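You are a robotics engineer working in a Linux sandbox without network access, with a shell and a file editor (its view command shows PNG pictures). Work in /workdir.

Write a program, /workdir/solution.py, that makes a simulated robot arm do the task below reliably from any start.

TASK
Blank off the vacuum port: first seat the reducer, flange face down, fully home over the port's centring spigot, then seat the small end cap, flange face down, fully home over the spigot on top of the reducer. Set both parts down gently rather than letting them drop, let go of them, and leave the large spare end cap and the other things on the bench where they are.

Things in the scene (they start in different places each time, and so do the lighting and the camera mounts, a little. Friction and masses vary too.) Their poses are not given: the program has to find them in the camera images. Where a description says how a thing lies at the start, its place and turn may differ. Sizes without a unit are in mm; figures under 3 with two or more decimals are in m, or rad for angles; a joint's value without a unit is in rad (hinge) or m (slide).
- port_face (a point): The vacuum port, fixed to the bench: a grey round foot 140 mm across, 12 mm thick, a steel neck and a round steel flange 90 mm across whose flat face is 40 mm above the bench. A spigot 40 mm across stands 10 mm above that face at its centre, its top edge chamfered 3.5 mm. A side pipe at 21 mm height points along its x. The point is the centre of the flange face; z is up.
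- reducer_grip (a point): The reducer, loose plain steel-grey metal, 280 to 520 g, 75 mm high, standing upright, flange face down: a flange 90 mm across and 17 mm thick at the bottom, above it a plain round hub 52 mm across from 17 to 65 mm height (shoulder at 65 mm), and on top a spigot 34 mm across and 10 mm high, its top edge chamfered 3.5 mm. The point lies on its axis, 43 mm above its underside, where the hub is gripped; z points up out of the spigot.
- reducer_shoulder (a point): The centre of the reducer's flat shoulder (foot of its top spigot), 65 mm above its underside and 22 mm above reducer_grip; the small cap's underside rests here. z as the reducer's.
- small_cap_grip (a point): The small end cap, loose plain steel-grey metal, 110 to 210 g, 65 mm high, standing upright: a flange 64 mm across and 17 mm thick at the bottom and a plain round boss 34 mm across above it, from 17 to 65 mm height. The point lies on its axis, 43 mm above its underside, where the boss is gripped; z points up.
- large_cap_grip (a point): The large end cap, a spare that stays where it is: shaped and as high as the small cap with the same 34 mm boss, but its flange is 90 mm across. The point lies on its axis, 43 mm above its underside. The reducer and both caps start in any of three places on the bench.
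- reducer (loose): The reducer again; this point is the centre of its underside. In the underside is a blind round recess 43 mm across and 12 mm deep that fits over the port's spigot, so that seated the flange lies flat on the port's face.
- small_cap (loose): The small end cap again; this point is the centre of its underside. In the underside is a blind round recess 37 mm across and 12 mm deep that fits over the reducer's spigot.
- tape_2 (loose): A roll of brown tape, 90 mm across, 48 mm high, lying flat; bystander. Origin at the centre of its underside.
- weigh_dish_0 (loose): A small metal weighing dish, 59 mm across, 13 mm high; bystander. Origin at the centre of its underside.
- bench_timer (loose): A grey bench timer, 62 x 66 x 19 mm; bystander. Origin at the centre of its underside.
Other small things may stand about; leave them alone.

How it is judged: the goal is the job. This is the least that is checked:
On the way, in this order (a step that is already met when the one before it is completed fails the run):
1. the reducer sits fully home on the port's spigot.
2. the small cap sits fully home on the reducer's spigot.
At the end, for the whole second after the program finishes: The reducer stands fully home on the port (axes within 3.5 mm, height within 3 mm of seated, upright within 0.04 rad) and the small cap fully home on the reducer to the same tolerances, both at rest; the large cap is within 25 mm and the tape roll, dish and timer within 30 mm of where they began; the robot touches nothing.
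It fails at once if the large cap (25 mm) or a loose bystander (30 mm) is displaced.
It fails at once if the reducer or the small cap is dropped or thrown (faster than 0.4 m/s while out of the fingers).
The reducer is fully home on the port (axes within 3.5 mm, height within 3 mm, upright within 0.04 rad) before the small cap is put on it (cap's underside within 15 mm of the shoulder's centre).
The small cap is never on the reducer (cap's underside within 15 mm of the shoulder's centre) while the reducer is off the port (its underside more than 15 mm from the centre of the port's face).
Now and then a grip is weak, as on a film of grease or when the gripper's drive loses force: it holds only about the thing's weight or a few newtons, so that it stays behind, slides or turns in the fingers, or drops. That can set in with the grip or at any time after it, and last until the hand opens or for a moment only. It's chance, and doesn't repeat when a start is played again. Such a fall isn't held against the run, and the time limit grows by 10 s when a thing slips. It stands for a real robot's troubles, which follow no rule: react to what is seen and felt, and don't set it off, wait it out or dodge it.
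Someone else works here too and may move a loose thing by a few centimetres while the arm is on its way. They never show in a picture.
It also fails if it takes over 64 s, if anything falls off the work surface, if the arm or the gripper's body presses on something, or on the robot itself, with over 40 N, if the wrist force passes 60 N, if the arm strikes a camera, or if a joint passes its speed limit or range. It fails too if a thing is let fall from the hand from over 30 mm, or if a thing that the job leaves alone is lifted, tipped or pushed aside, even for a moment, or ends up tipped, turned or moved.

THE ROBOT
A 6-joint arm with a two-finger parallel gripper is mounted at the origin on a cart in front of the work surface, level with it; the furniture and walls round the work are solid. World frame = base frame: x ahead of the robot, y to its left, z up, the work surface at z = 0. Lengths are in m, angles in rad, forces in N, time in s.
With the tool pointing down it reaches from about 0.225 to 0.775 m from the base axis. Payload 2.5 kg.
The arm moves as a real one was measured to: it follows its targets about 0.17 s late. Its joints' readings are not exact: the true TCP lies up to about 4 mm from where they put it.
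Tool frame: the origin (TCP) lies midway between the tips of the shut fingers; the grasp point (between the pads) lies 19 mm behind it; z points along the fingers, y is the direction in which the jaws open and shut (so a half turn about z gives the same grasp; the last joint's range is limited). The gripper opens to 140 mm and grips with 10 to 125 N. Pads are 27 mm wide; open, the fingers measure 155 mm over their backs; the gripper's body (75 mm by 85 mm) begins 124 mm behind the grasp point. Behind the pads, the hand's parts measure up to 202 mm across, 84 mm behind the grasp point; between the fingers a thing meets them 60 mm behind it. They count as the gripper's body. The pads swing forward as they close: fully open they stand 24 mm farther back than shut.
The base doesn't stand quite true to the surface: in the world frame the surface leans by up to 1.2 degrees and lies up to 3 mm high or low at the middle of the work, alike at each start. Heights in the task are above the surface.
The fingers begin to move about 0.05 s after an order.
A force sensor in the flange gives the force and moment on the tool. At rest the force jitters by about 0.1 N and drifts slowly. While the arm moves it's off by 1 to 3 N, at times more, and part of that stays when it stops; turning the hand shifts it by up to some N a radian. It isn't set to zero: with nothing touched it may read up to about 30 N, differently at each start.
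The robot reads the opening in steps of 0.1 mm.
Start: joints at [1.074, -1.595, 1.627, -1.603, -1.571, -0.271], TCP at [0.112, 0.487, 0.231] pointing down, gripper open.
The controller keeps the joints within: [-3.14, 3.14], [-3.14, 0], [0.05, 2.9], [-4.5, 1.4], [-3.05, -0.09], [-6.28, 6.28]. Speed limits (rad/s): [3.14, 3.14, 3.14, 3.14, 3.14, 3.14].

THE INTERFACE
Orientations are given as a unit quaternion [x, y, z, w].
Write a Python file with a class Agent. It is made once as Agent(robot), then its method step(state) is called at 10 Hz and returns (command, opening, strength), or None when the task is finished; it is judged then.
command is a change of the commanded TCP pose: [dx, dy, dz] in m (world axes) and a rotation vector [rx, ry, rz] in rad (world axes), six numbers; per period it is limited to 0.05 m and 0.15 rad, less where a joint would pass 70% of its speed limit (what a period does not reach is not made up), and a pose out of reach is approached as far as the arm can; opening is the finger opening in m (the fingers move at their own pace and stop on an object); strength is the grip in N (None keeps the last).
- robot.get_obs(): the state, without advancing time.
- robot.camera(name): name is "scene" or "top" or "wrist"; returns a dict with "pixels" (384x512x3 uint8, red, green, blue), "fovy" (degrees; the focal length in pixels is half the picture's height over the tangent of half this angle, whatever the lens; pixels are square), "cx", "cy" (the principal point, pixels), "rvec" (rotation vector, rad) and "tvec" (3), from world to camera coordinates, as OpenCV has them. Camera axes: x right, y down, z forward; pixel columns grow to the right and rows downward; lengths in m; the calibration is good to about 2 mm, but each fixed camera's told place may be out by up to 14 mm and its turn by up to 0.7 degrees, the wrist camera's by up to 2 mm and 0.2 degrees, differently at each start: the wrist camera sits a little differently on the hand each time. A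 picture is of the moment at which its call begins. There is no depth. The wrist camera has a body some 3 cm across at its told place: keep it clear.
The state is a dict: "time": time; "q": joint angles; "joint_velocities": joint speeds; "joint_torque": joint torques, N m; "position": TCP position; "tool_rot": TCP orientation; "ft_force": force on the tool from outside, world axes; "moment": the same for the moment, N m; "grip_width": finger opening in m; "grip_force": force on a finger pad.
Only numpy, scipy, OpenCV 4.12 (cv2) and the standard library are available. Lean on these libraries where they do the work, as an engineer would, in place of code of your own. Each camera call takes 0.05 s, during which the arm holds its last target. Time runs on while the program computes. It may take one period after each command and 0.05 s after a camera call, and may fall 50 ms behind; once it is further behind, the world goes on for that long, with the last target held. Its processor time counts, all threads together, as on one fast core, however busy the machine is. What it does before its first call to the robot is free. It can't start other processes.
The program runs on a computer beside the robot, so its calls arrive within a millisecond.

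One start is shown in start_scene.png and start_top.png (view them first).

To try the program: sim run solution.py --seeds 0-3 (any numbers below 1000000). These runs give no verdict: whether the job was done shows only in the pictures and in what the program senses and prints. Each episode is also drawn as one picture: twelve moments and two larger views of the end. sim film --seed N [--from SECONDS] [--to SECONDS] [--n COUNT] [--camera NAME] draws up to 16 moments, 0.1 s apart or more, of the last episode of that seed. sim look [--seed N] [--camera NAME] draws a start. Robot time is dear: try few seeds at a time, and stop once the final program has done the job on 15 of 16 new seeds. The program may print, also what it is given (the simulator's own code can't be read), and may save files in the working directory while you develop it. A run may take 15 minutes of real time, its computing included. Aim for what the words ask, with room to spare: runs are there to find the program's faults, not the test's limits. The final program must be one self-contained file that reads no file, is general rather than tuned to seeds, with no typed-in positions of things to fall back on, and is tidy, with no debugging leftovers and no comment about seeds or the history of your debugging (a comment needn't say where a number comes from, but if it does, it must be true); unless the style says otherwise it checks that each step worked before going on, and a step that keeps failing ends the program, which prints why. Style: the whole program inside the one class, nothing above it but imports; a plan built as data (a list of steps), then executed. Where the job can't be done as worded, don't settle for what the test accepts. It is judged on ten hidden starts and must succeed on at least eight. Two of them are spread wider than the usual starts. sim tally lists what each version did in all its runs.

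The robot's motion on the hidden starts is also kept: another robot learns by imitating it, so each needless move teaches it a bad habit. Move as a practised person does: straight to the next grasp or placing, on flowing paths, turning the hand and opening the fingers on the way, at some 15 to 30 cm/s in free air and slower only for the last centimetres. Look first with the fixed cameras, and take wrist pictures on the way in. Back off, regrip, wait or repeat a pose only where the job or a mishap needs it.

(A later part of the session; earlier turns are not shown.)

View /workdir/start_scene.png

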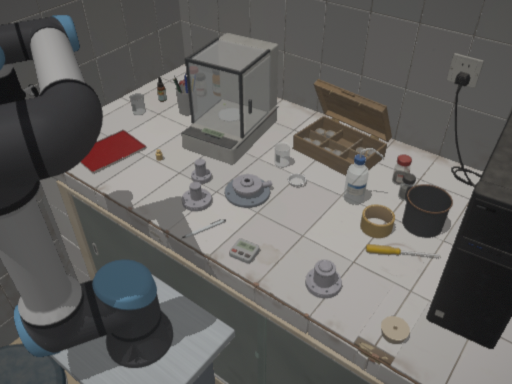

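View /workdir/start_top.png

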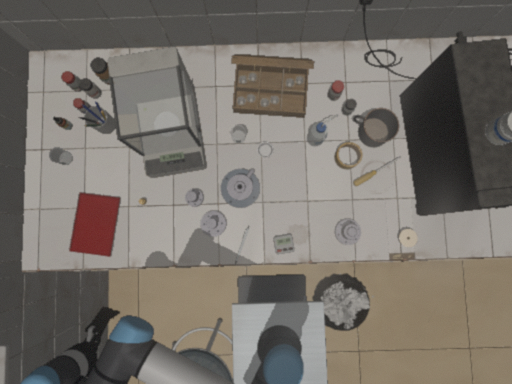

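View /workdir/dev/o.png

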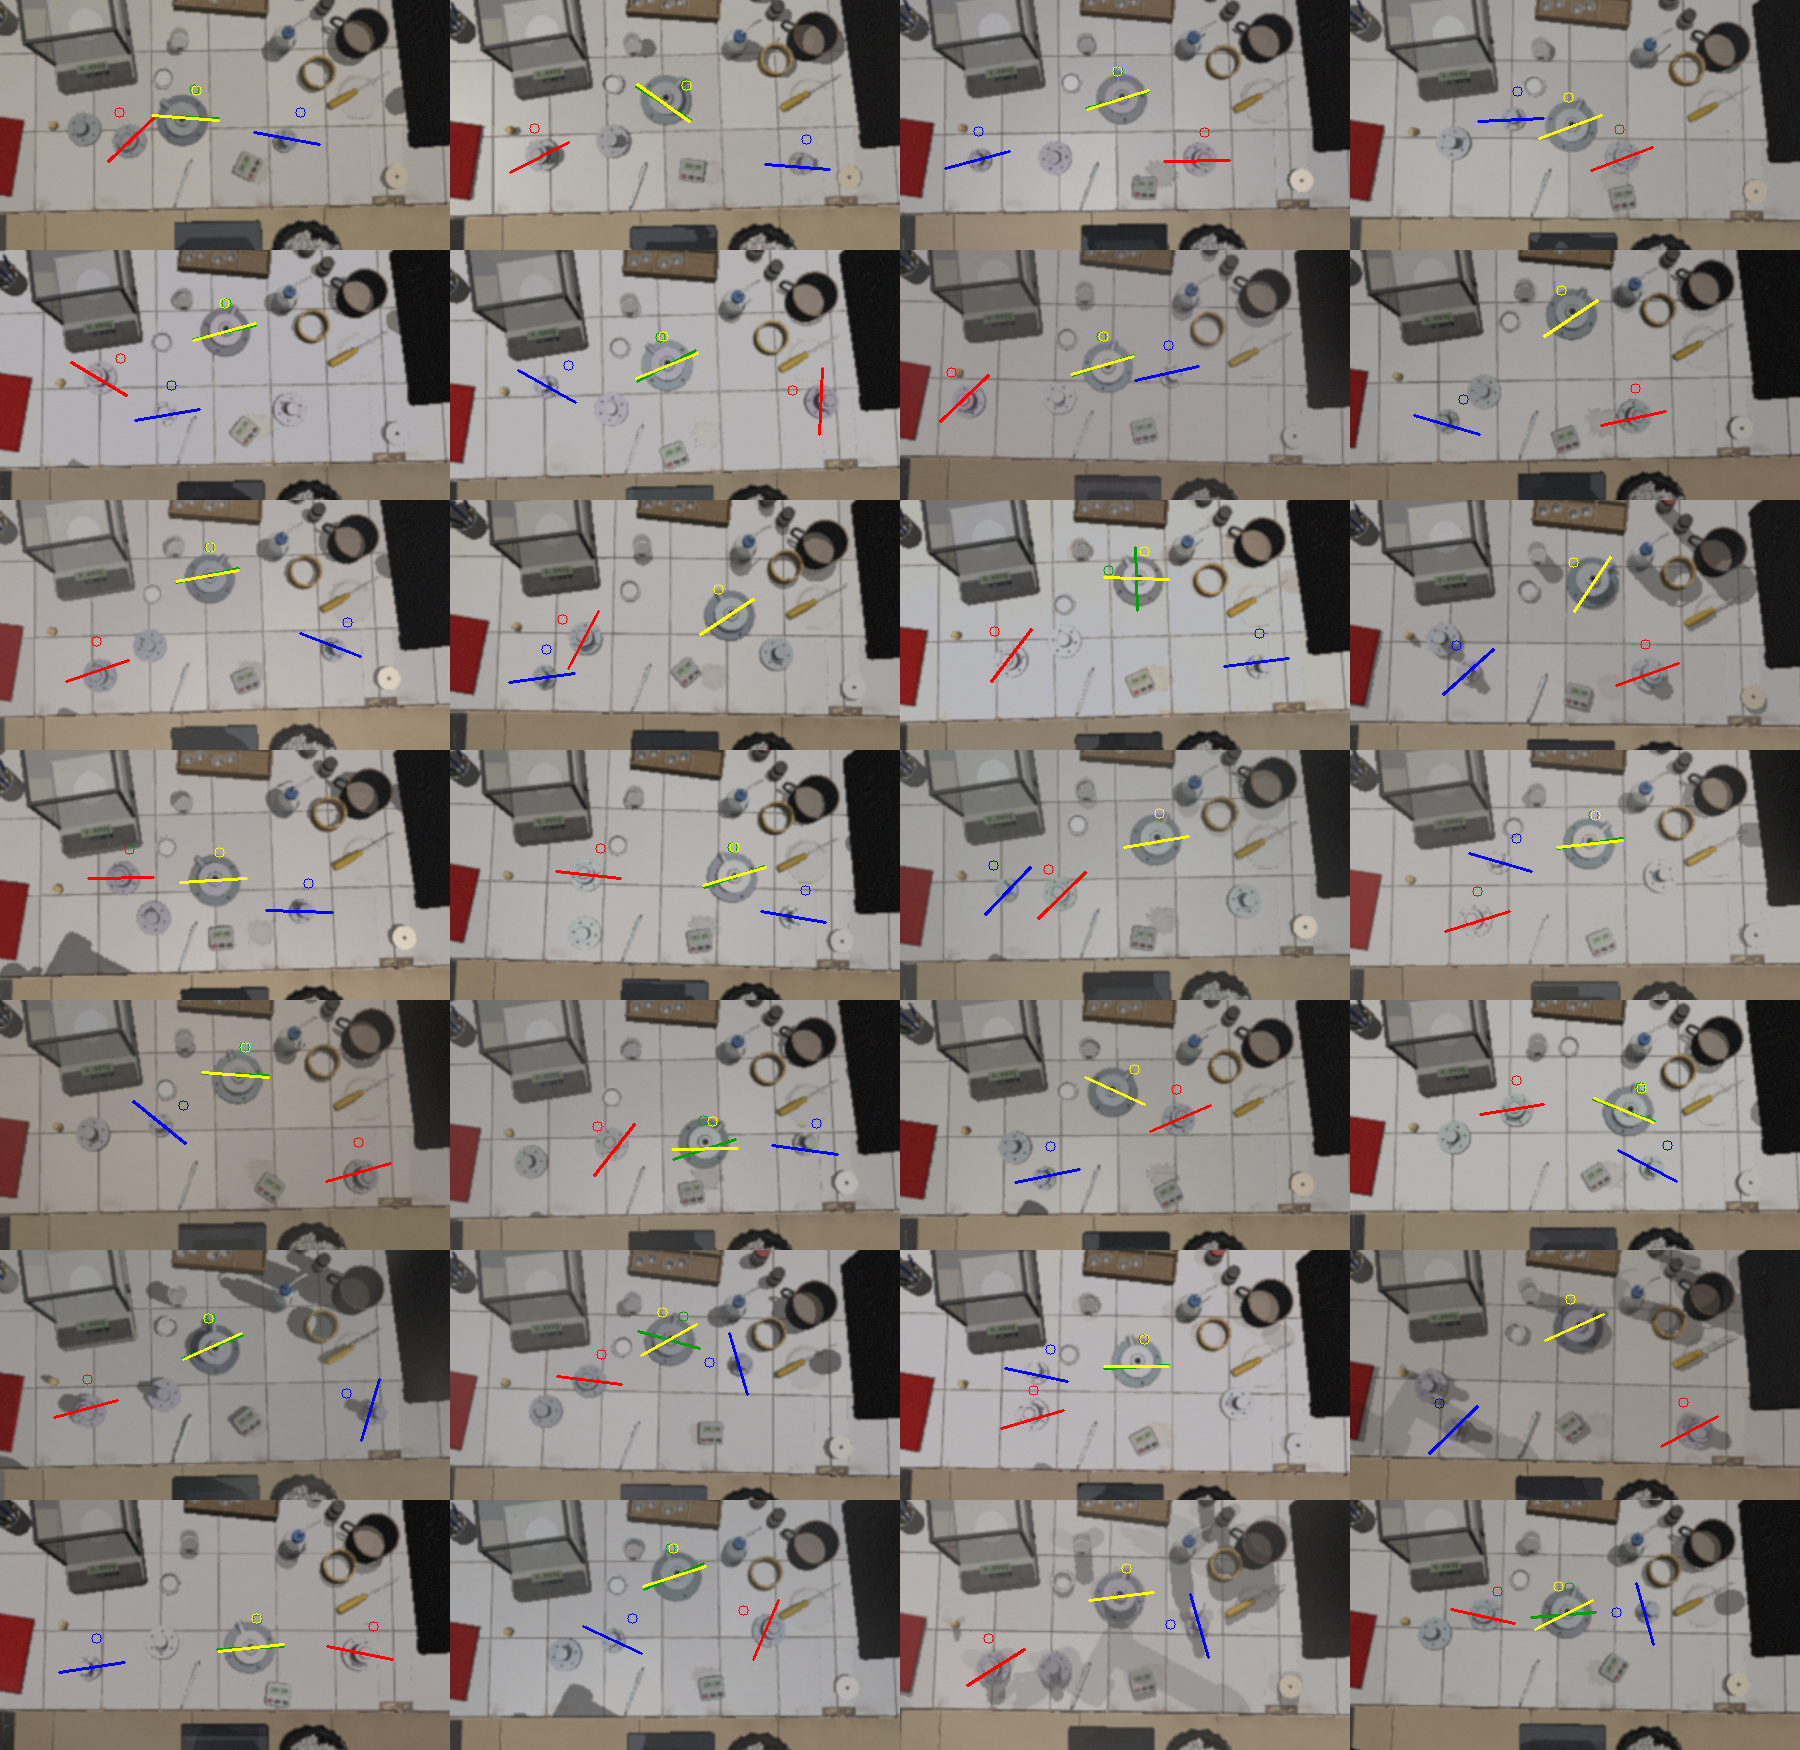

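```bash
cd /workdir; cat data/log_614899.txt
```

View /workdir/pics/film_30_1.png

```text
0.00 p 111.9 487.3 231.2 c 116.1 484.7 230.0 yaw 1.34 F 0.7 -5.8 -2.4 w 140.0 g 0.0
0.88 p 112.3 487.1 231.1 c 124.3 479.6 227.7 yaw 1.32 F 0.1 -5.2 -2.9 w 130.1 g 0.0
0.98 p 114.9 485.5 230.4 c 136.7 471.9 224.2 yaw 1.30 F -0.1 -4.8 -2.2 w 105.2 g 0.0
1.08 p 121.1 481.7 228.6 c 153.2 461.6 219.6 yaw 1.27 F -0.4 -4.9 -1.8 w 84.5 g 0.0
1.18 p 131.3 475.5 225.8 c 173.9 448.7 213.8 yaw 1.24 F -1.0 -4.6 -2.2 w 84.0 g 0.0
1.28 p 145.6 466.8 221.8 c 197.0 434.3 207.2 yaw 1.20 F 0.0 -4.5 -1.7 w 84.0 g 0.0
1.38 p 163.9 455.6 216.7 c 220.1 420.0 200.7 yaw 1.16 F 0.9 -4.4 -1.5 w 84.0 g 0.0
1.48 p 185.1 442.6 210.8 c 243.2 405.6 194.2 yaw 1.12 F 0.6 -5.2 -1.3 w 84.0 g 0.0
1.58 p 207.6 428.7 204.4 c 266.3 391.2 187.7 yaw 1.08 F -0.5 -4.6 -3.4 w 84.0 g 0.0
1.68 p 230.6 414.4 198.0 c 289.4 376.8 181.2 yaw 1.04 F -0.7 -5.6 -2.5 w 84.0 g 0.0
      fit reducer q0.74 v1.00  464.9 261.4 -8.9  ax 0.002 -0.006
1.78 p 253.6 400.1 191.5 c 324.2 351.4 166.2 yaw 0.99 F -1.1 -5.1 -1.9 w 84.0 g 0.0
      fit reducer q0.73 v1.00  465.1 261.6 -8.9  ax 0.000 -0.004
1.93 p 284.1 380.8 182.4 c 358.5 329.6 155.7 yaw 0.93 F -0.5 -4.1 -2.1 w 84.0 g 0.0
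      fit reducer q0.75 v1.00  465.1 261.9 -8.9  ax -0.001 -0.004
2.08 p 317.0 357.9 169.6 c 392.8 307.9 145.2 yaw 0.87 F -0.9 -3.9 -2.4 w 84.0 g 0.0
      fit reducer q0.70 v1.00  465.3 262.3 -8.6  ax -0.003 -0.003
2.23 p 351.0 335.6 158.4 c 426.5 286.7 132.6 yaw 0.81 F -0.0 -5.0 -2.6 w 84.0 g 0.0
      fit reducer q0.73 v1.00  465.2 262.7 -8.5  ax -0.004 -0.002
2.38 p 385.2 313.8 147.6 c 454.5 269.2 110.3 yaw 0.75 F -1.8 -4.4 -1.6 w 84.0 g 0.0
      fit reducer q0.72 v1.00  465.0 263.1 -8.0  ax -0.005 -0.001
2.53 p 418.7 292.8 134.8 c 464.8 262.9 80.3 yaw 0.75 F -2.4 -4.6 -0.9 w 84.0 g 0.0
      fit reducer q0.65 v1.00  464.9 263.4 -7.5  ax -0.011 -0.002
2.68 p 446.8 274.9 114.4 c 464.7 263.2 54.0 yaw 0.75 F -0.6 -7.2 -0.1 w 84.0 g 0.0
      fit reducer q0.79 v1.00  464.8 263.3 -7.9  ax -0.010 0.001
2.83 p 461.0 265.8 87.0 c 464.6 263.3 34.1 yaw 0.75 F -0.5 -6.3 -1.1 w 84.0 g 0.0
      fit reducer q0.77 v1.00  464.9 263.3 -7.7  ax -0.011 0.001
2.98 p 464.3 263.6 60.5 c 464.6 263.3 21.6 yaw 0.75 F -1.7 -6.2 -2.0 w 84.0 g 0.0
      fit reducer q0.78 v1.00  464.9 263.2 -7.2  ax -0.010 0.001
3.13 p 464.6 263.3 39.5 c 464.6 263.2 19.6 yaw 0.75 F -1.7 -5.9 -1.3 w 84.0 g 0.0
3.28 p 464.5 263.2 25.7 c 464.6 263.2 19.6 yaw 0.75 F -0.9 -5.8 -2.8 w 84.0 g 0.0
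3.38 p 464.5 263.2 21.8 c 464.6 263.2 19.6 yaw 0.75 F -1.5 -6.3 -2.5 w 84.0 g 0.0
3.48 p 464.6 263.2 20.3 c 464.6 263.2 19.6 yaw 0.75 F -0.9 -5.7 -2.1 w 74.0 g 0.0
3.58 p 464.9 263.1 20.0 c 464.6 263.2 19.6 yaw 0.75 F -19.0 1.9 35.0 w 49.7 g 32.6
      fit reducer q0.81 v0.82  464.2 264.8 -6.8  ax -0.012 0.001 held 0.3 -1.6 27.1
      fit reducer q0.80 v0.82  464.2 264.8 -6.8  ax -0.012 0.000 held 0.3 -1.6 27.1
      fit reducer q0.80 v0.83  464.2 264.8 -6.8  ax -0.012 0.000 held 0.3 -1.7 27.1
      fit reducer q0.80 v0.83  464.2 264.8 -6.8  ax -0.012 0.000 held 0.3 -1.7 27.1
      fit port q0.65 v0.83  519.2 118.1 -5.2  ax 0.003 -0.005
3.68 p 465.1 263.4 20.2 c 464.6 263.2 30.9 yaw 0.75 F -1.9 -5.7 5.6 w 49.5 g 40.9
      fit reducer q0.83 v0.83  463.6 264.9 -6.8  ax -0.009 -0.007 held 0.4 -2.0 27.5
      fit reducer q0.83 v0.83  463.6 264.9 -6.8  ax -0.009 -0.007 held 0.4 -2.0 27.5
      fit port q0.69 v0.83  519.4 118.1 -5.2  ax 0.002 -0.006
3.88 p 464.6 263.2 20.6 c 464.6 263.2 53.4 yaw 0.75 F -0.7 -6.1 -5.1 w 50.2 g 19.0
      fit reducer q0.80 v0.87  463.5 264.8 -6.8  ax -0.010 -0.003 held 0.6 -1.8 36.4
      fit reducer q0.78 v0.87  463.6 264.8 -6.8  ax -0.010 -0.003 held 0.6 -1.8 36.4
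      fit port q0.68 v0.85  519.3 118.1 -5.3  ax 0.003 -0.006
4.03 p 464.4 263.1 29.6 c 465.1 262.1 87.0 yaw 0.70 F -1.6 -5.4 -6.2 w 50.3 g 15.1
      fit reducer q0.37 v0.88  465.2 265.9 -2.0  ax -0.074 -0.050 held 2.3 -1.5 51.5
      fit reducer q0.80 v0.89  463.8 264.6 -7.3  ax -0.013 0.000 held 0.4 -1.6 56.8
      fit port q0.67 v0.89  519.4 117.9 -5.8  ax -0.001 -0.005
4.18 p 464.6 263.2 49.5 c 465.1 262.1 87.0 yaw 0.70 F -1.7 -6.1 -5.9 w 49.9 g 12.5
4.33 p 465.7 262.6 77.3 c 465.1 262.1 87.0 yaw 0.70 F -1.7 -6.4 -0.7 w 38.4 g 0.0
      fit reducer q0.13 v0.96  523.8 118.8 28.7  ax -0.012 -0.000
      fit reducer q0.75 v1.00  463.8 264.6 -7.6  ax -0.012 0.001
      fit reducer q0.45 v1.00  499.1 387.4 -8.0  ax 0.002 -0.022
      fit reducer q0.21 v0.91  510.3 145.3 -7.4  ax 0.044 -0.059
      fit reducer q0.15 v0.74  666.2 270.2 -4.7  ax 0.026 -0.022
      fit reducer q0.77 v1.00  463.9 264.6 -7.5  ax -0.012 -0.000
4.43 p 465.5 262.3 84.1 c 463.8 264.3 77.4 yaw 0.73 F -1.4 -6.7 -2.3 w 63.4 g 0.0
      fit reducer q0.75 v1.00  463.9 264.7 -7.4  ax -0.013 0.001
4.99 p 465.1 262.3 86.3 c 463.6 264.7 55.0 yaw 0.75 F -1.5 -7.1 -1.6 w 84.0 g 0.0
      fit reducer q0.79 v1.00  463.7 264.6 -7.7  ax -0.011 -0.000
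5.14 p 464.4 263.8 78.1 c 463.4 264.6 34.9 yaw 0.75 F -0.4 -6.2 0.3 w 84.0 g 0.0
      fit reducer q0.75 v1.00  463.8 264.5 -7.4  ax -0.012 0.001
5.29 p 463.9 264.6 59.6 c 463.4 264.5 22.1 yaw 0.75 F -1.9 -6.8 -1.3 w 84.0 g 0.0
      fit reducer q0.77 v1.00  463.8 264.4 -7.3  ax -0.012 -0.000
5.44 p 463.6 264.6 40.0 c 463.5 264.4 19.7 yaw 0.75 F -1.0 -6.5 -1.7 w 84.0 g 0.0
5.59 p 463.4 264.5 26.2 c 463.5 264.4 19.7 yaw 0.75 F -1.4 -5.7 -2.6 w 84.0 g 0.0
5.69 p 463.4 264.4 22.1 c 463.5 264.4 19.7 yaw 0.75 F -1.5 -6.3 -2.4 w 84.0 g 0.0
5.79 p 463.4 264.4 20.4 c 463.5 264.4 19.7 yaw 0.75 F -1.3 -6.5 -2.3 w 74.0 g 0.0
5.89 p 463.8 264.3 20.1 c 463.5 264.4 19.7 yaw 0.75 F -19.6 1.7 35.8 w 49.7 g 32.6
      fit reducer q0.79 v0.83  463.0 266.0 -7.0  ax -0.013 -0.001 held 0.3 -1.7 27.3
      fit reducer q0.77 v0.83  463.0 266.0 -6.9  ax -0.012 -0.001 held 0.2 -1.7 27.2
      fit reducer q0.79 v0.83  463.0 266.0 -7.0  ax -0.013 -0.001 held 0.2 -1.7 27.3
      fit reducer q0.79 v0.83  463.0 266.0 -7.0  ax -0.013 -0.001 held 0.2 -1.7 27.3
      fit port q0.65 v0.87  519.3 118.0 -5.4  ax 0.003 -0.005
5.99 p 463.9 264.6 20.3 c 463.5 264.4 30.9 yaw 0.75 F -3.6 -5.6 6.3 w 49.5 g 41.0
      fit reducer q0.80 v0.83  462.4 265.8 -6.5  ax -0.009 -0.001 held 0.2 -1.7 27.2
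      fit reducer q0.80 v0.83  462.4 265.8 -6.5  ax -0.009 -0.001 held 0.2 -1.7 27.2
      fit port q0.66 v0.87  519.4 117.9 -5.3  ax 0.002 -0.005
6.19 p 463.5 264.4 20.8 c 463.5 264.4 53.4 yaw 0.75 F -1.7 -5.7 -7.9 w 49.5 g 40.0
      fit reducer q0.82 v0.83  462.0 265.8 2.0  ax -0.010 -0.002 held 0.3 -1.7 27.4
      fit reducer q0.82 v0.83  462.0 265.8 2.0  ax -0.010 -0.002 held 0.3 -1.7 27.4
      fit port q0.67 v0.88  519.5 118.0 -5.4  ax 0.001 -0.006
6.34 p 463.0 264.3 29.4 c 463.9 263.2 87.1 yaw 0.71 F -2.2 -6.1 -9.4 w 49.5 g 40.1
      fit reducer q0.82 v0.83  462.3 265.6 22.0  ax -0.009 -0.000 held 0.3 -1.7 27.3
      fit reducer q0.82 v0.83  462.3 265.6 22.0  ax -0.009 -0.000 held 0.3 -1.7 27.3
      fit port q0.72 v0.89  519.5 118.0 -6.0  ax -0.002 -0.008
6.49 p 463.3 264.2 49.3 c 470.6 245.4 110.8 yaw 0.57 F -0.7 -6.9 -9.9 w 49.5 g 40.1
      fit reducer q0.83 v0.83  463.7 263.7 51.7  ax -0.010 -0.001 held 0.3 -1.7 27.1
      fit reducer q0.83 v0.83  463.7 263.7 51.7  ax -0.010 -0.001 held 0.3 -1.7 27.1
      fit port q0.70 v0.92  519.5 118.1 -6.5  ax -0.005 -0.008
6.64 p 464.6 262.2 78.8 c 481.1 217.3 119.8 yaw 0.44 F -2.3 -4.2 -7.1 w 49.5 g 40.1
      fit reducer q0.85 v0.81  469.5 249.5 76.3  ax -0.012 0.000 held 0.3 -1.6 27.2
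      fit reducer q0.85 v0.81  469.5 249.5 76.3  ax -0.012 0.000 held 0.3 -1.6 27.2
      fit port q0.77 v0.96  519.6 118.7 -6.7  ax -0.007 -0.011
6.79 p 470.2 247.9 103.5 c 492.2 188.1 121.3 yaw 0.30 F -2.7 -3.7 -7.2 w 49.5 g 40.1
      fit reducer q0.86 v0.81  478.8 224.8 88.5  ax -0.011 0.001 held 0.2 -1.7 27.5
      fit reducer q0.86 v0.81  478.8 224.8 88.5  ax -0.011 0.001 held 0.2 -1.7 27.5
      fit port q0.82 v0.91  519.8 119.5 -6.7  ax -0.010 -0.013
6.94 p 479.4 223.2 116.0 c 503.2 159.2 118.3 yaw 0.17 F -3.2 -3.3 -5.2 w 49.5 g 40.1
      fit reducer q0.88 v0.81  489.6 196.5 92.3  ax -0.010 0.003 held 0.2 -1.7 27.5
      fit reducer q0.88 v0.81  489.6 196.5 92.3  ax -0.010 0.003 held 0.2 -1.7 27.5
      fit port q0.83 v0.83  520.3 120.5 -6.1  ax -0.014 -0.016
7.09 p 490.0 194.8 119.7 c 512.7 134.9 109.1 yaw 0.04 F -3.5 -3.7 -5.8 w 49.5 g 40.1
      fit reducer q0.86 v0.81  500.7 168.2 90.2  ax -0.010 0.002 held 0.2 -1.8 27.7
      fit reducer q0.86 v0.81  500.7 168.2 90.2  ax -0.010 0.002 held 0.2 -1.8 27.7
      fit port q0.93 v0.65  520.8 121.1 -5.4  ax -0.019 -0.013
7.24 p 500.8 166.4 117.9 c 518.0 121.7 94.3 yaw 0.00 F -3.9 -5.2 -6.6 w 49.5 g 40.1
      fit reducer q0.84 v0.82  510.3 143.6 82.3  ax -0.010 0.004 held 0.2 -1.8 27.6
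      fit reducer q0.84 v0.82  510.3 143.6 82.3  ax -0.010 0.004 held 0.2 -1.8 27.6
      fit port q0.96 v0.43  521.3 121.1 -5.9  ax -0.029 -0.006
7.39 p 510.2 141.8 110.0 c 519.4 118.3 80.9 yaw 0.00 F -4.0 -6.2 -5.6 w 49.5 g 40.1
      fit reducer q0.86 v0.82  516.3 127.9 69.6  ax -0.009 0.005 held 0.2 -1.7 27.5
      fit reducer q0.86 v0.82  516.3 127.9 69.6  ax -0.009 0.005 held 0.2 -1.7 27.5
      fit port q0.90 v0.42  521.3 121.0 -6.6  ax -0.028 0.004
7.54 p 516.2 126.2 97.1 c 519.6 118.2 76.4 yaw 0.00 F -4.1 -5.8 -5.6 w 49.5 g 40.1
FEEL
7.69 p 518.4 120.0 84.3 c 519.6 118.2 74.4 yaw 0.00 F -3.6 -5.9 -6.7 w 49.5 g 40.1
7.79 p 518.9 118.8 79.1 c 519.6 118.2 72.4 yaw 0.00 F -3.7 -5.9 -5.7 w 49.5 g 40.1
7.89 p 519.2 118.4 75.8 c 519.6 118.2 70.4 yaw 0.00 F -3.3 -5.7 -6.3 w 49.5 g 40.1
7.99 p 519.2 118.2 73.4 c 519.6 118.2 68.4 yaw 0.00 F -2.9 -5.6 -5.0 w 49.5 g 40.1
8.09 p 519.3 118.2 71.3 c 519.6 118.2 66.4 yaw 0.00 F -3.6 -5.4 -5.3 w 49.5 g 40.1
8.19 p 519.3 118.2 69.2 c 519.6 118.2 64.4 yaw 0.00 F -3.4 -4.6 -5.8 w 49.5 g 40.1
8.29 p 519.3 118.2 67.2 c 519.6 118.2 62.4 yaw 0.00 F -4.2 -5.2 -5.2 w 49.5 g 40.1
8.39 p 519.3 118.2 65.2 c 519.6 118.2 61.6 yaw 0.00 F -3.7 -5.7 -5.7 w 49.5 g 40.1
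8.49 p 519.3 118.2 63.3 c 519.6 118.2 60.8 yaw 0.00 F -3.3 -5.2 -6.1 w 49.5 g 40.1
8.59 p 519.3 118.2 62.0 c 519.6 118.2 61.7 yaw 0.00 F -5.0 -5.4 -0.1 w 49.5 g 40.6
END
8.69 p 519.8 118.2 61.9 c 519.6 118.2 61.7 yaw 0.00 F -6.3 -5.9 5.8 w 49.5 g 41.0
8.79 p 519.6 118.2 61.7 c 519.6 118.2 61.7 yaw 0.00 F -4.0 -4.7 -2.0 w 59.4 g 0.0
      fit reducer q0.80 v0.97  519.9 119.9 34.5  ax -0.013 0.005
8.89 p 519.6 118.2 61.7 c 519.6 118.2 66.7 yaw 0.00 F -3.8 -5.5 -1.7 w 82.8 g 0.0
9.04 p 519.5 118.2 62.1 c 519.6 118.2 76.7 yaw 0.00 F -3.9 -5.3 -2.9 w 74.0 g 0.0
9.14 p 519.4 118.2 65.2 c 519.6 118.2 91.7 yaw 0.00 F -3.6 -5.3 -2.6 w 66.0 g 0.0
9.24 p 519.4 118.2 72.7 c 519.5 118.0 111.7 yaw -0.00 F -3.3 -4.8 -3.5 w 66.0 g 0.0
9.34 p 519.6 118.2 84.9 c 517.4 108.9 134.2 yaw -0.02 F -4.2 -5.9 -3.4 w 66.0 g 0.0
9.44 p 519.6 117.3 101.8 c 511.7 84.8 146.3 yaw -0.04 F -3.7 -4.6 -2.5 w 66.0 g 0.0
9.54 p 518.4 110.9 121.4 c 505.3 57.7 148.7 yaw -0.06 F -3.3 -2.7 -2.0 w 66.0 g 0.0
      fit small cap q0.87 v1.00  458.9 -160.4 -8.2  ax -0.012 -0.007
9.64 p 514.8 94.4 136.9 c 497.4 16.8 143.3 yaw -0.08 F -3.5 -4.5 -1.9 w 66.0 g 0.0
      fit small cap q0.86 v1.00  459.0 -160.1 -8.7  ax -0.010 -0.005
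9.79 p 507.7 63.2 146.2 c 488.5 -24.0 138.7 yaw -0.11 F -3.6 -4.0 -0.5 w 66.0 g 0.0
      fit small cap q0.87 v1.00  459.6 -159.3 -8.3  ax -0.012 -0.005
9.94 p 499.9 25.2 144.1 c 479.8 -64.4 134.2 yaw -0.14 F -3.6 -3.5 -2.9 w 66.0 g 0.0
      fit small cap q0.84 v1.00  460.0 -158.7 -7.9  ax -0.013 -0.000
10.09 p 491.3 -15.0 139.7 c 471.3 -104.4 128.7 yaw -0.17 F -2.7 -3.1 -2.5 w 66.0 g 0.0
      fit small cap q0.83 v1.00  460.5 -158.0 -7.9  ax -0.014 -0.002
10.24 p 482.7 -55.3 135.2 c 463.7 -141.0 113.3 yaw -0.19 F -3.6 -3.3 -0.9 w 66.0 g 0.0
      fit small cap q0.81 v1.00  460.8 -157.5 -8.4  ax -0.017 0.001
10.39 p 474.4 -95.2 129.2 c 460.3 -157.2 84.3 yaw -0.20 F -3.5 -3.8 -1.4 w 66.0 g 0.0
      fit small cap q0.81 v1.00  461.4 -156.6 -6.2  ax -0.015 -0.003
10.54 p 466.8 -131.0 115.3 c 460.8 -157.0 58.1 yaw -0.20 F -4.6 -5.8 -1.7 w 66.0 g 0.0
      fit small cap q0.87 v1.00  461.6 -156.4 -5.7  ax -0.014 -0.001
10.69 p 462.3 -151.3 90.3 c 461.1 -156.6 38.2 yaw -0.20 F -4.6 -6.4 -1.4 w 66.0 g 0.0
      fit small cap q0.89 v1.00  461.4 -156.6 -6.1  ax -0.014 0.002
10.84 p 461.2 -156.2 64.5 c 461.1 -156.5 24.5 yaw -0.20 F -4.6 -4.3 -1.4 w 66.0 g 0.0
      fit small cap q0.88 v1.00  461.4 -156.7 -5.4  ax -0.014 0.000
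10.99 p 461.1 -156.6 43.5 c 461.0 -156.6 21.4 yaw -0.20 F -3.4 -5.1 -1.7 w 66.0 g 0.0
11.14 p 461.0 -156.5 28.8 c 461.0 -156.6 21.4 yaw -0.20 F -4.0 -4.9 -3.2 w 66.0 g 0.0
11.24 p 461.0 -156.6 24.2 c 461.0 -156.6 21.4 yaw -0.20 F -4.5 -4.9 -2.7 w 66.0 g 0.0
11.34 p 461.0 -156.6 22.2 c 461.0 -156.6 21.4 yaw -0.20 F -4.3 -4.9 -2.6 w 56.1 g 0.0
11.44 p 461.1 -156.7 21.7 c 461.0 -156.6 21.4 yaw -0.20 F -10.3 -1.0 27.8 w 31.7 g 32.3
      fit small cap q0.88 v0.69  462.4 -154.8 -3.5  ax -0.010 -0.002 held 0.6 -2.1 25.4
      fit small cap q0.88 v0.69  462.4 -154.8 -3.5  ax -0.010 -0.003 held 0.6 -2.1 25.4
      fit small cap q0.86 v0.69  462.4 -154.9 -3.0  ax -0.008 -0.002 held 0.6 -2.1 24.9
      fit small cap q0.86 v0.69  462.4 -154.9 -3.0  ax -0.008 -0.002 held 0.6 -2.1 24.9
      fit reducer q0.00 v0.00  479.8 79.9 34.5  ax -0.012 0.005
11.54 p 461.3 -156.8 21.9 c 461.0 -156.6 32.6 yaw -0.20 F -5.3 -3.9 6.1 w 31.5 g 39.8
      fit small cap q0.92 v0.69  462.0 -154.7 -3.6  ax -0.011 0.001 held 0.6 -2.1 26.0
      fit small cap q0.92 v0.69  462.0 -154.7 -3.6  ax -0.011 0.001 held 0.6 -2.1 26.0
      fit reducer q0.00 v0.00  479.8 79.9 34.5  ax -0.012 0.005
11.74 p 461.0 -156.6 22.5 c 461.0 -156.6 55.1 yaw -0.20 F -3.4 -5.1 -4.5 w 31.5 g 39.1
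      fit small cap q0.91 v0.69  461.8 -154.6 4.9  ax -0.012 0.003 held 0.6 -2.1 26.5
      fit small cap q0.92 v0.69  461.7 -154.6 4.7  ax -0.012 0.004 held 0.5 -2.0 26.7
      fit reducer q0.00 v0.00  479.8 79.9 34.5  ax -0.012 0.005
11.89 p 460.8 -156.5 31.4 c 461.4 -155.0 88.7 yaw -0.19 F -3.8 -4.3 -5.2 w 31.5 g 39.1
      fit small cap q0.88 v0.68  462.0 -154.6 24.7  ax -0.012 0.003 held 0.6 -2.0 26.5
      fit small cap q0.88 v0.68  462.0 -154.6 24.6  ax -0.012 0.004 held 0.6 -2.0 26.6
      fit reducer q0.00 v0.00  501.8 79.9 34.5  ax -0.012 0.005
12.04 p 461.1 -156.4 51.3 c 466.6 -129.9 120.5 yaw -0.16 F -3.4 -5.1 -5.9 w 31.5 g 39.1
      fit small cap q0.90 v0.68  463.2 -151.7 54.2  ax -0.016 0.003 held 0.6 -2.2 27.1
      fit small cap q0.88 v0.68  463.2 -151.7 54.3  ax -0.015 0.003 held 0.6 -2.1 27.0
      fit reducer q0.33 v0.19  512.1 69.5 44.6  ax -0.076 0.000
12.19 p 462.2 -153.7 81.3 c 474.5 -92.1 136.7 yaw -0.14 F -5.5 -6.1 -4.3 w 31.5 g 39.1
      fit small cap q0.84 v0.68  467.7 -131.8 84.8  ax -0.016 0.004 held 0.5 -2.1 27.0
      fit small cap q0.84 v0.68  467.7 -131.8 84.8  ax -0.016 0.004 held 0.5 -2.1 27.0
      fit reducer q0.36 v0.47  511.7 78.2 41.0  ax -0.028 -0.122
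12.34 p 466.8 -133.8 111.8 c 482.9 -52.1 146.4 yaw -0.11 F -3.7 -8.2 -4.1 w 31.5 g 39.2
      fit small cap q0.87 v0.69  474.8 -98.1 104.9  ax -0.015 0.003 held 0.6 -2.1 26.7
      fit small cap q0.87 v0.69  474.8 -98.1 104.9  ax -0.015 0.003 held 0.6 -2.1 26.7
      fit reducer q0.66 v0.49  521.7 122.7 35.8  ax -0.007 0.005
12.49 p 473.9 -100.1 131.6 c 491.4 -11.9 155.9 yaw -0.08 F -5.4 -7.0 -2.7 w 31.5 g 39.2
      fit small cap q0.91 v0.69  482.7 -59.4 117.4  ax -0.013 0.002 held 0.6 -2.0 26.2
      fit small cap q0.91 v0.69  482.7 -59.4 117.4  ax -0.013 0.002 held 0.6 -2.0 26.2
      fit reducer q0.74 v0.98  521.5 122.2 35.6  ax -0.009 0.010
12.64 p 481.9 -61.3 143.6 c 500.4 28.9 165.4 yaw -0.06 F -4.5 -6.7 -3.3 w 31.5 g 39.2
      fit small cap q0.88 v0.69  491.0 -19.4 126.7  ax -0.013 0.004 held 0.5 -2.0 26.7
      fit small cap q0.88 v0.69  491.0 -19.4 126.6  ax -0.013 0.003 held 0.5 -2.0 26.8
      fit reducer q0.72 v1.00  521.2 122.0 34.8  ax -0.011 0.011
12.79 p 490.3 -21.4 153.4 c 508.0 64.5 172.5 yaw -0.03 F -4.8 -7.6 -3.7 w 31.5 g 39.2
      fit small cap q0.90 v0.69  499.7 20.8 136.1  ax -0.014 0.005 held 0.6 -2.1 26.9
      fit small cap q0.90 v0.69  499.7 20.8 136.1  ax -0.014 0.005 held 0.6 -2.1 26.9
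      fit reducer q0.76 v1.00  520.9 121.6 34.2  ax -0.013 0.012
12.94 p 499.1 18.8 163.0 c 513.9 93.5 172.3 yaw -0.01 F -3.3 -5.8 -3.0 w 31.5 g 39.2
      fit small cap q0.84 v0.68  507.4 57.1 143.4  ax -0.014 0.006 held 0.6 -2.0 26.8
      fit small cap q0.84 v0.68  507.4 57.1 143.4  ax -0.013 0.007 held 0.6 -2.0 26.7
      fit reducer q0.76 v0.80  520.5 120.9 34.8  ax -0.011 0.011
13.09 p 506.7 55.2 170.1 c 518.0 112.9 162.7 yaw 0.00 F -3.8 -4.5 -3.6 w 31.5 g 39.2
      fit small cap q0.85 v0.68  513.3 87.4 144.1  ax -0.013 0.004 held 0.4 -2.0 27.1
      fit small cap q0.85 v0.68  513.3 87.4 144.1  ax -0.013 0.004 held 0.4 -2.0 27.1
      fit reducer q0.79 v0.54  520.3 120.7 34.0  ax -0.013 0.009
13.24 p 512.8 85.4 171.2 c 519.3 119.3 148.5 yaw 0.00 F -2.5 -5.3 -2.6 w 31.5 g 39.2
      fit small cap q0.78 v0.68  517.6 108.7 136.9  ax -0.017 0.002 held 0.6 -2.1 27.1
      fit small cap q0.77 v0.68  517.6 108.7 136.8  ax -0.018 0.002 held 0.6 -2.1 27.1
      fit reducer q0.94 v0.38  522.1 120.9 33.0  ax -0.115 -0.012
13.39 p 516.9 106.7 163.9 c 519.3 119.9 141.4 yaw 0.00 F -3.9 -4.4 -2.7 w 31.5 g 39.2
FEEL
13.54 p 518.7 116.5 151.9 c 519.3 119.9 139.4 yaw 0.00 F -3.6 -5.0 -3.3 w 31.5 g 39.2
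13.64 p 519.0 118.7 145.5 c 519.3 119.9 137.4 yaw 0.00 F -3.4 -5.4 -4.3 w 31.5 g 39.2
13.74 p 519.2 119.5 141.5 c 519.3 119.9 135.4 yaw 0.00 F -3.1 -5.3 -3.2 w 31.5 g 39.2
13.84 p 519.2 119.8 138.7 c 519.3 119.9 133.4 yaw 0.00 F -3.4 -5.2 -4.4 w 31.5 g 39.2
13.94 p 519.3 119.8 136.5 c 519.3 119.9 131.4 yaw 0.00 F -3.7 -5.1 -4.1 w 31.5 g 39.2
14.04 p 519.3 119.9 134.5 c 519.3 119.9 129.4 yaw 0.00 F -3.4 -5.4 -2.9 w 31.5 g 39.2
14.14 p 519.3 119.9 132.5 c 519.3 119.9 127.4 yaw 0.00 F -3.9 -5.2 -3.0 w 31.5 g 39.2
14.24 p 519.3 119.9 130.5 c 519.3 119.9 126.6 yaw 0.00 F -3.3 -4.8 -2.8 w 31.5 g 39.2
14.34 p 519.3 119.9 128.5 c 519.3 119.9 125.8 yaw 0.00 F -4.2 -5.2 -3.0 w 31.5 g 39.2
14.44 p 519.3 119.9 127.2 c 519.3 119.9 125.0 yaw 0.00 F -4.4 -5.2 -4.2 w 31.5 g 39.2
14.54 p 519.3 119.9 126.2 c 519.3 119.9 124.2 yaw 0.00 F -3.8 -4.9 -3.3 w 31.5 g 39.2
14.64 p 519.3 119.9 125.4 c 519.3 119.9 125.1 yaw 0.00 F -4.3 -4.4 2.1 w 31.5 g 39.6
END
14.74 p 519.6 119.8 125.3 c 519.3 119.9 125.1 yaw 0.00 F -5.8 -5.0 7.2 w 31.5 g 40.0
14.84 p 519.4 119.9 125.1 c 519.3 119.9 125.1 yaw 0.00 F -3.6 -4.8 -1.9 w 41.4 g 0.0
      fit small cap q0.72 v1.00  520.1 121.9 98.3  ax -0.013 0.003
14.94 p 519.3 119.9 125.1 c 519.3 119.9 130.1 yaw 0.00 F -3.9 -4.6 -2.1 w 64.8 g 0.0
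15.09 p 519.3 119.9 125.5 c 519.3 119.9 140.1 yaw 0.00 F -3.7 -5.4 -2.2 w 66.0 g 0.0
15.19 p 519.2 119.9 128.6 c 519.3 119.9 155.1 yaw 0.00 F -3.8 -5.5 -3.9 w 66.0 g 0.0
15.29 p 519.2 119.9 136.1 c 519.3 119.9 170.3 yaw 0.00 F -4.2 -4.9 -3.9 w 66.0 g 0.0
15.39 p 519.4 119.9 147.9 c 519.3 119.9 182.3 yaw 0.00 F -3.4 -5.5 -3.0 w 66.0 g 0.0
15.49 p 519.6 119.9 161.8 c 519.3 119.9 190.9 yaw 0.00 F -3.6 -5.7 -2.8 w 66.0 g 0.0
15.59 p 519.6 119.9 174.6 c 519.3 119.9 195.1 yaw 0.00 F -4.4 -5.5 -3.0 w 66.0 g 0.0
15.69 p 519.6 119.9 184.8 c 519.3 119.9 195.1 yaw 0.00 F -3.6 -5.0 -3.0 w 66.0 g 0.0
      fit small cap q0.80 v1.00  520.2 122.4 96.1  ax -0.021 0.002
15.79 p 519.6 119.9 191.3 c 519.3 119.9 195.1 yaw 0.00 F -3.6 -5.1 -2.8 w 66.0 g 0.0
```

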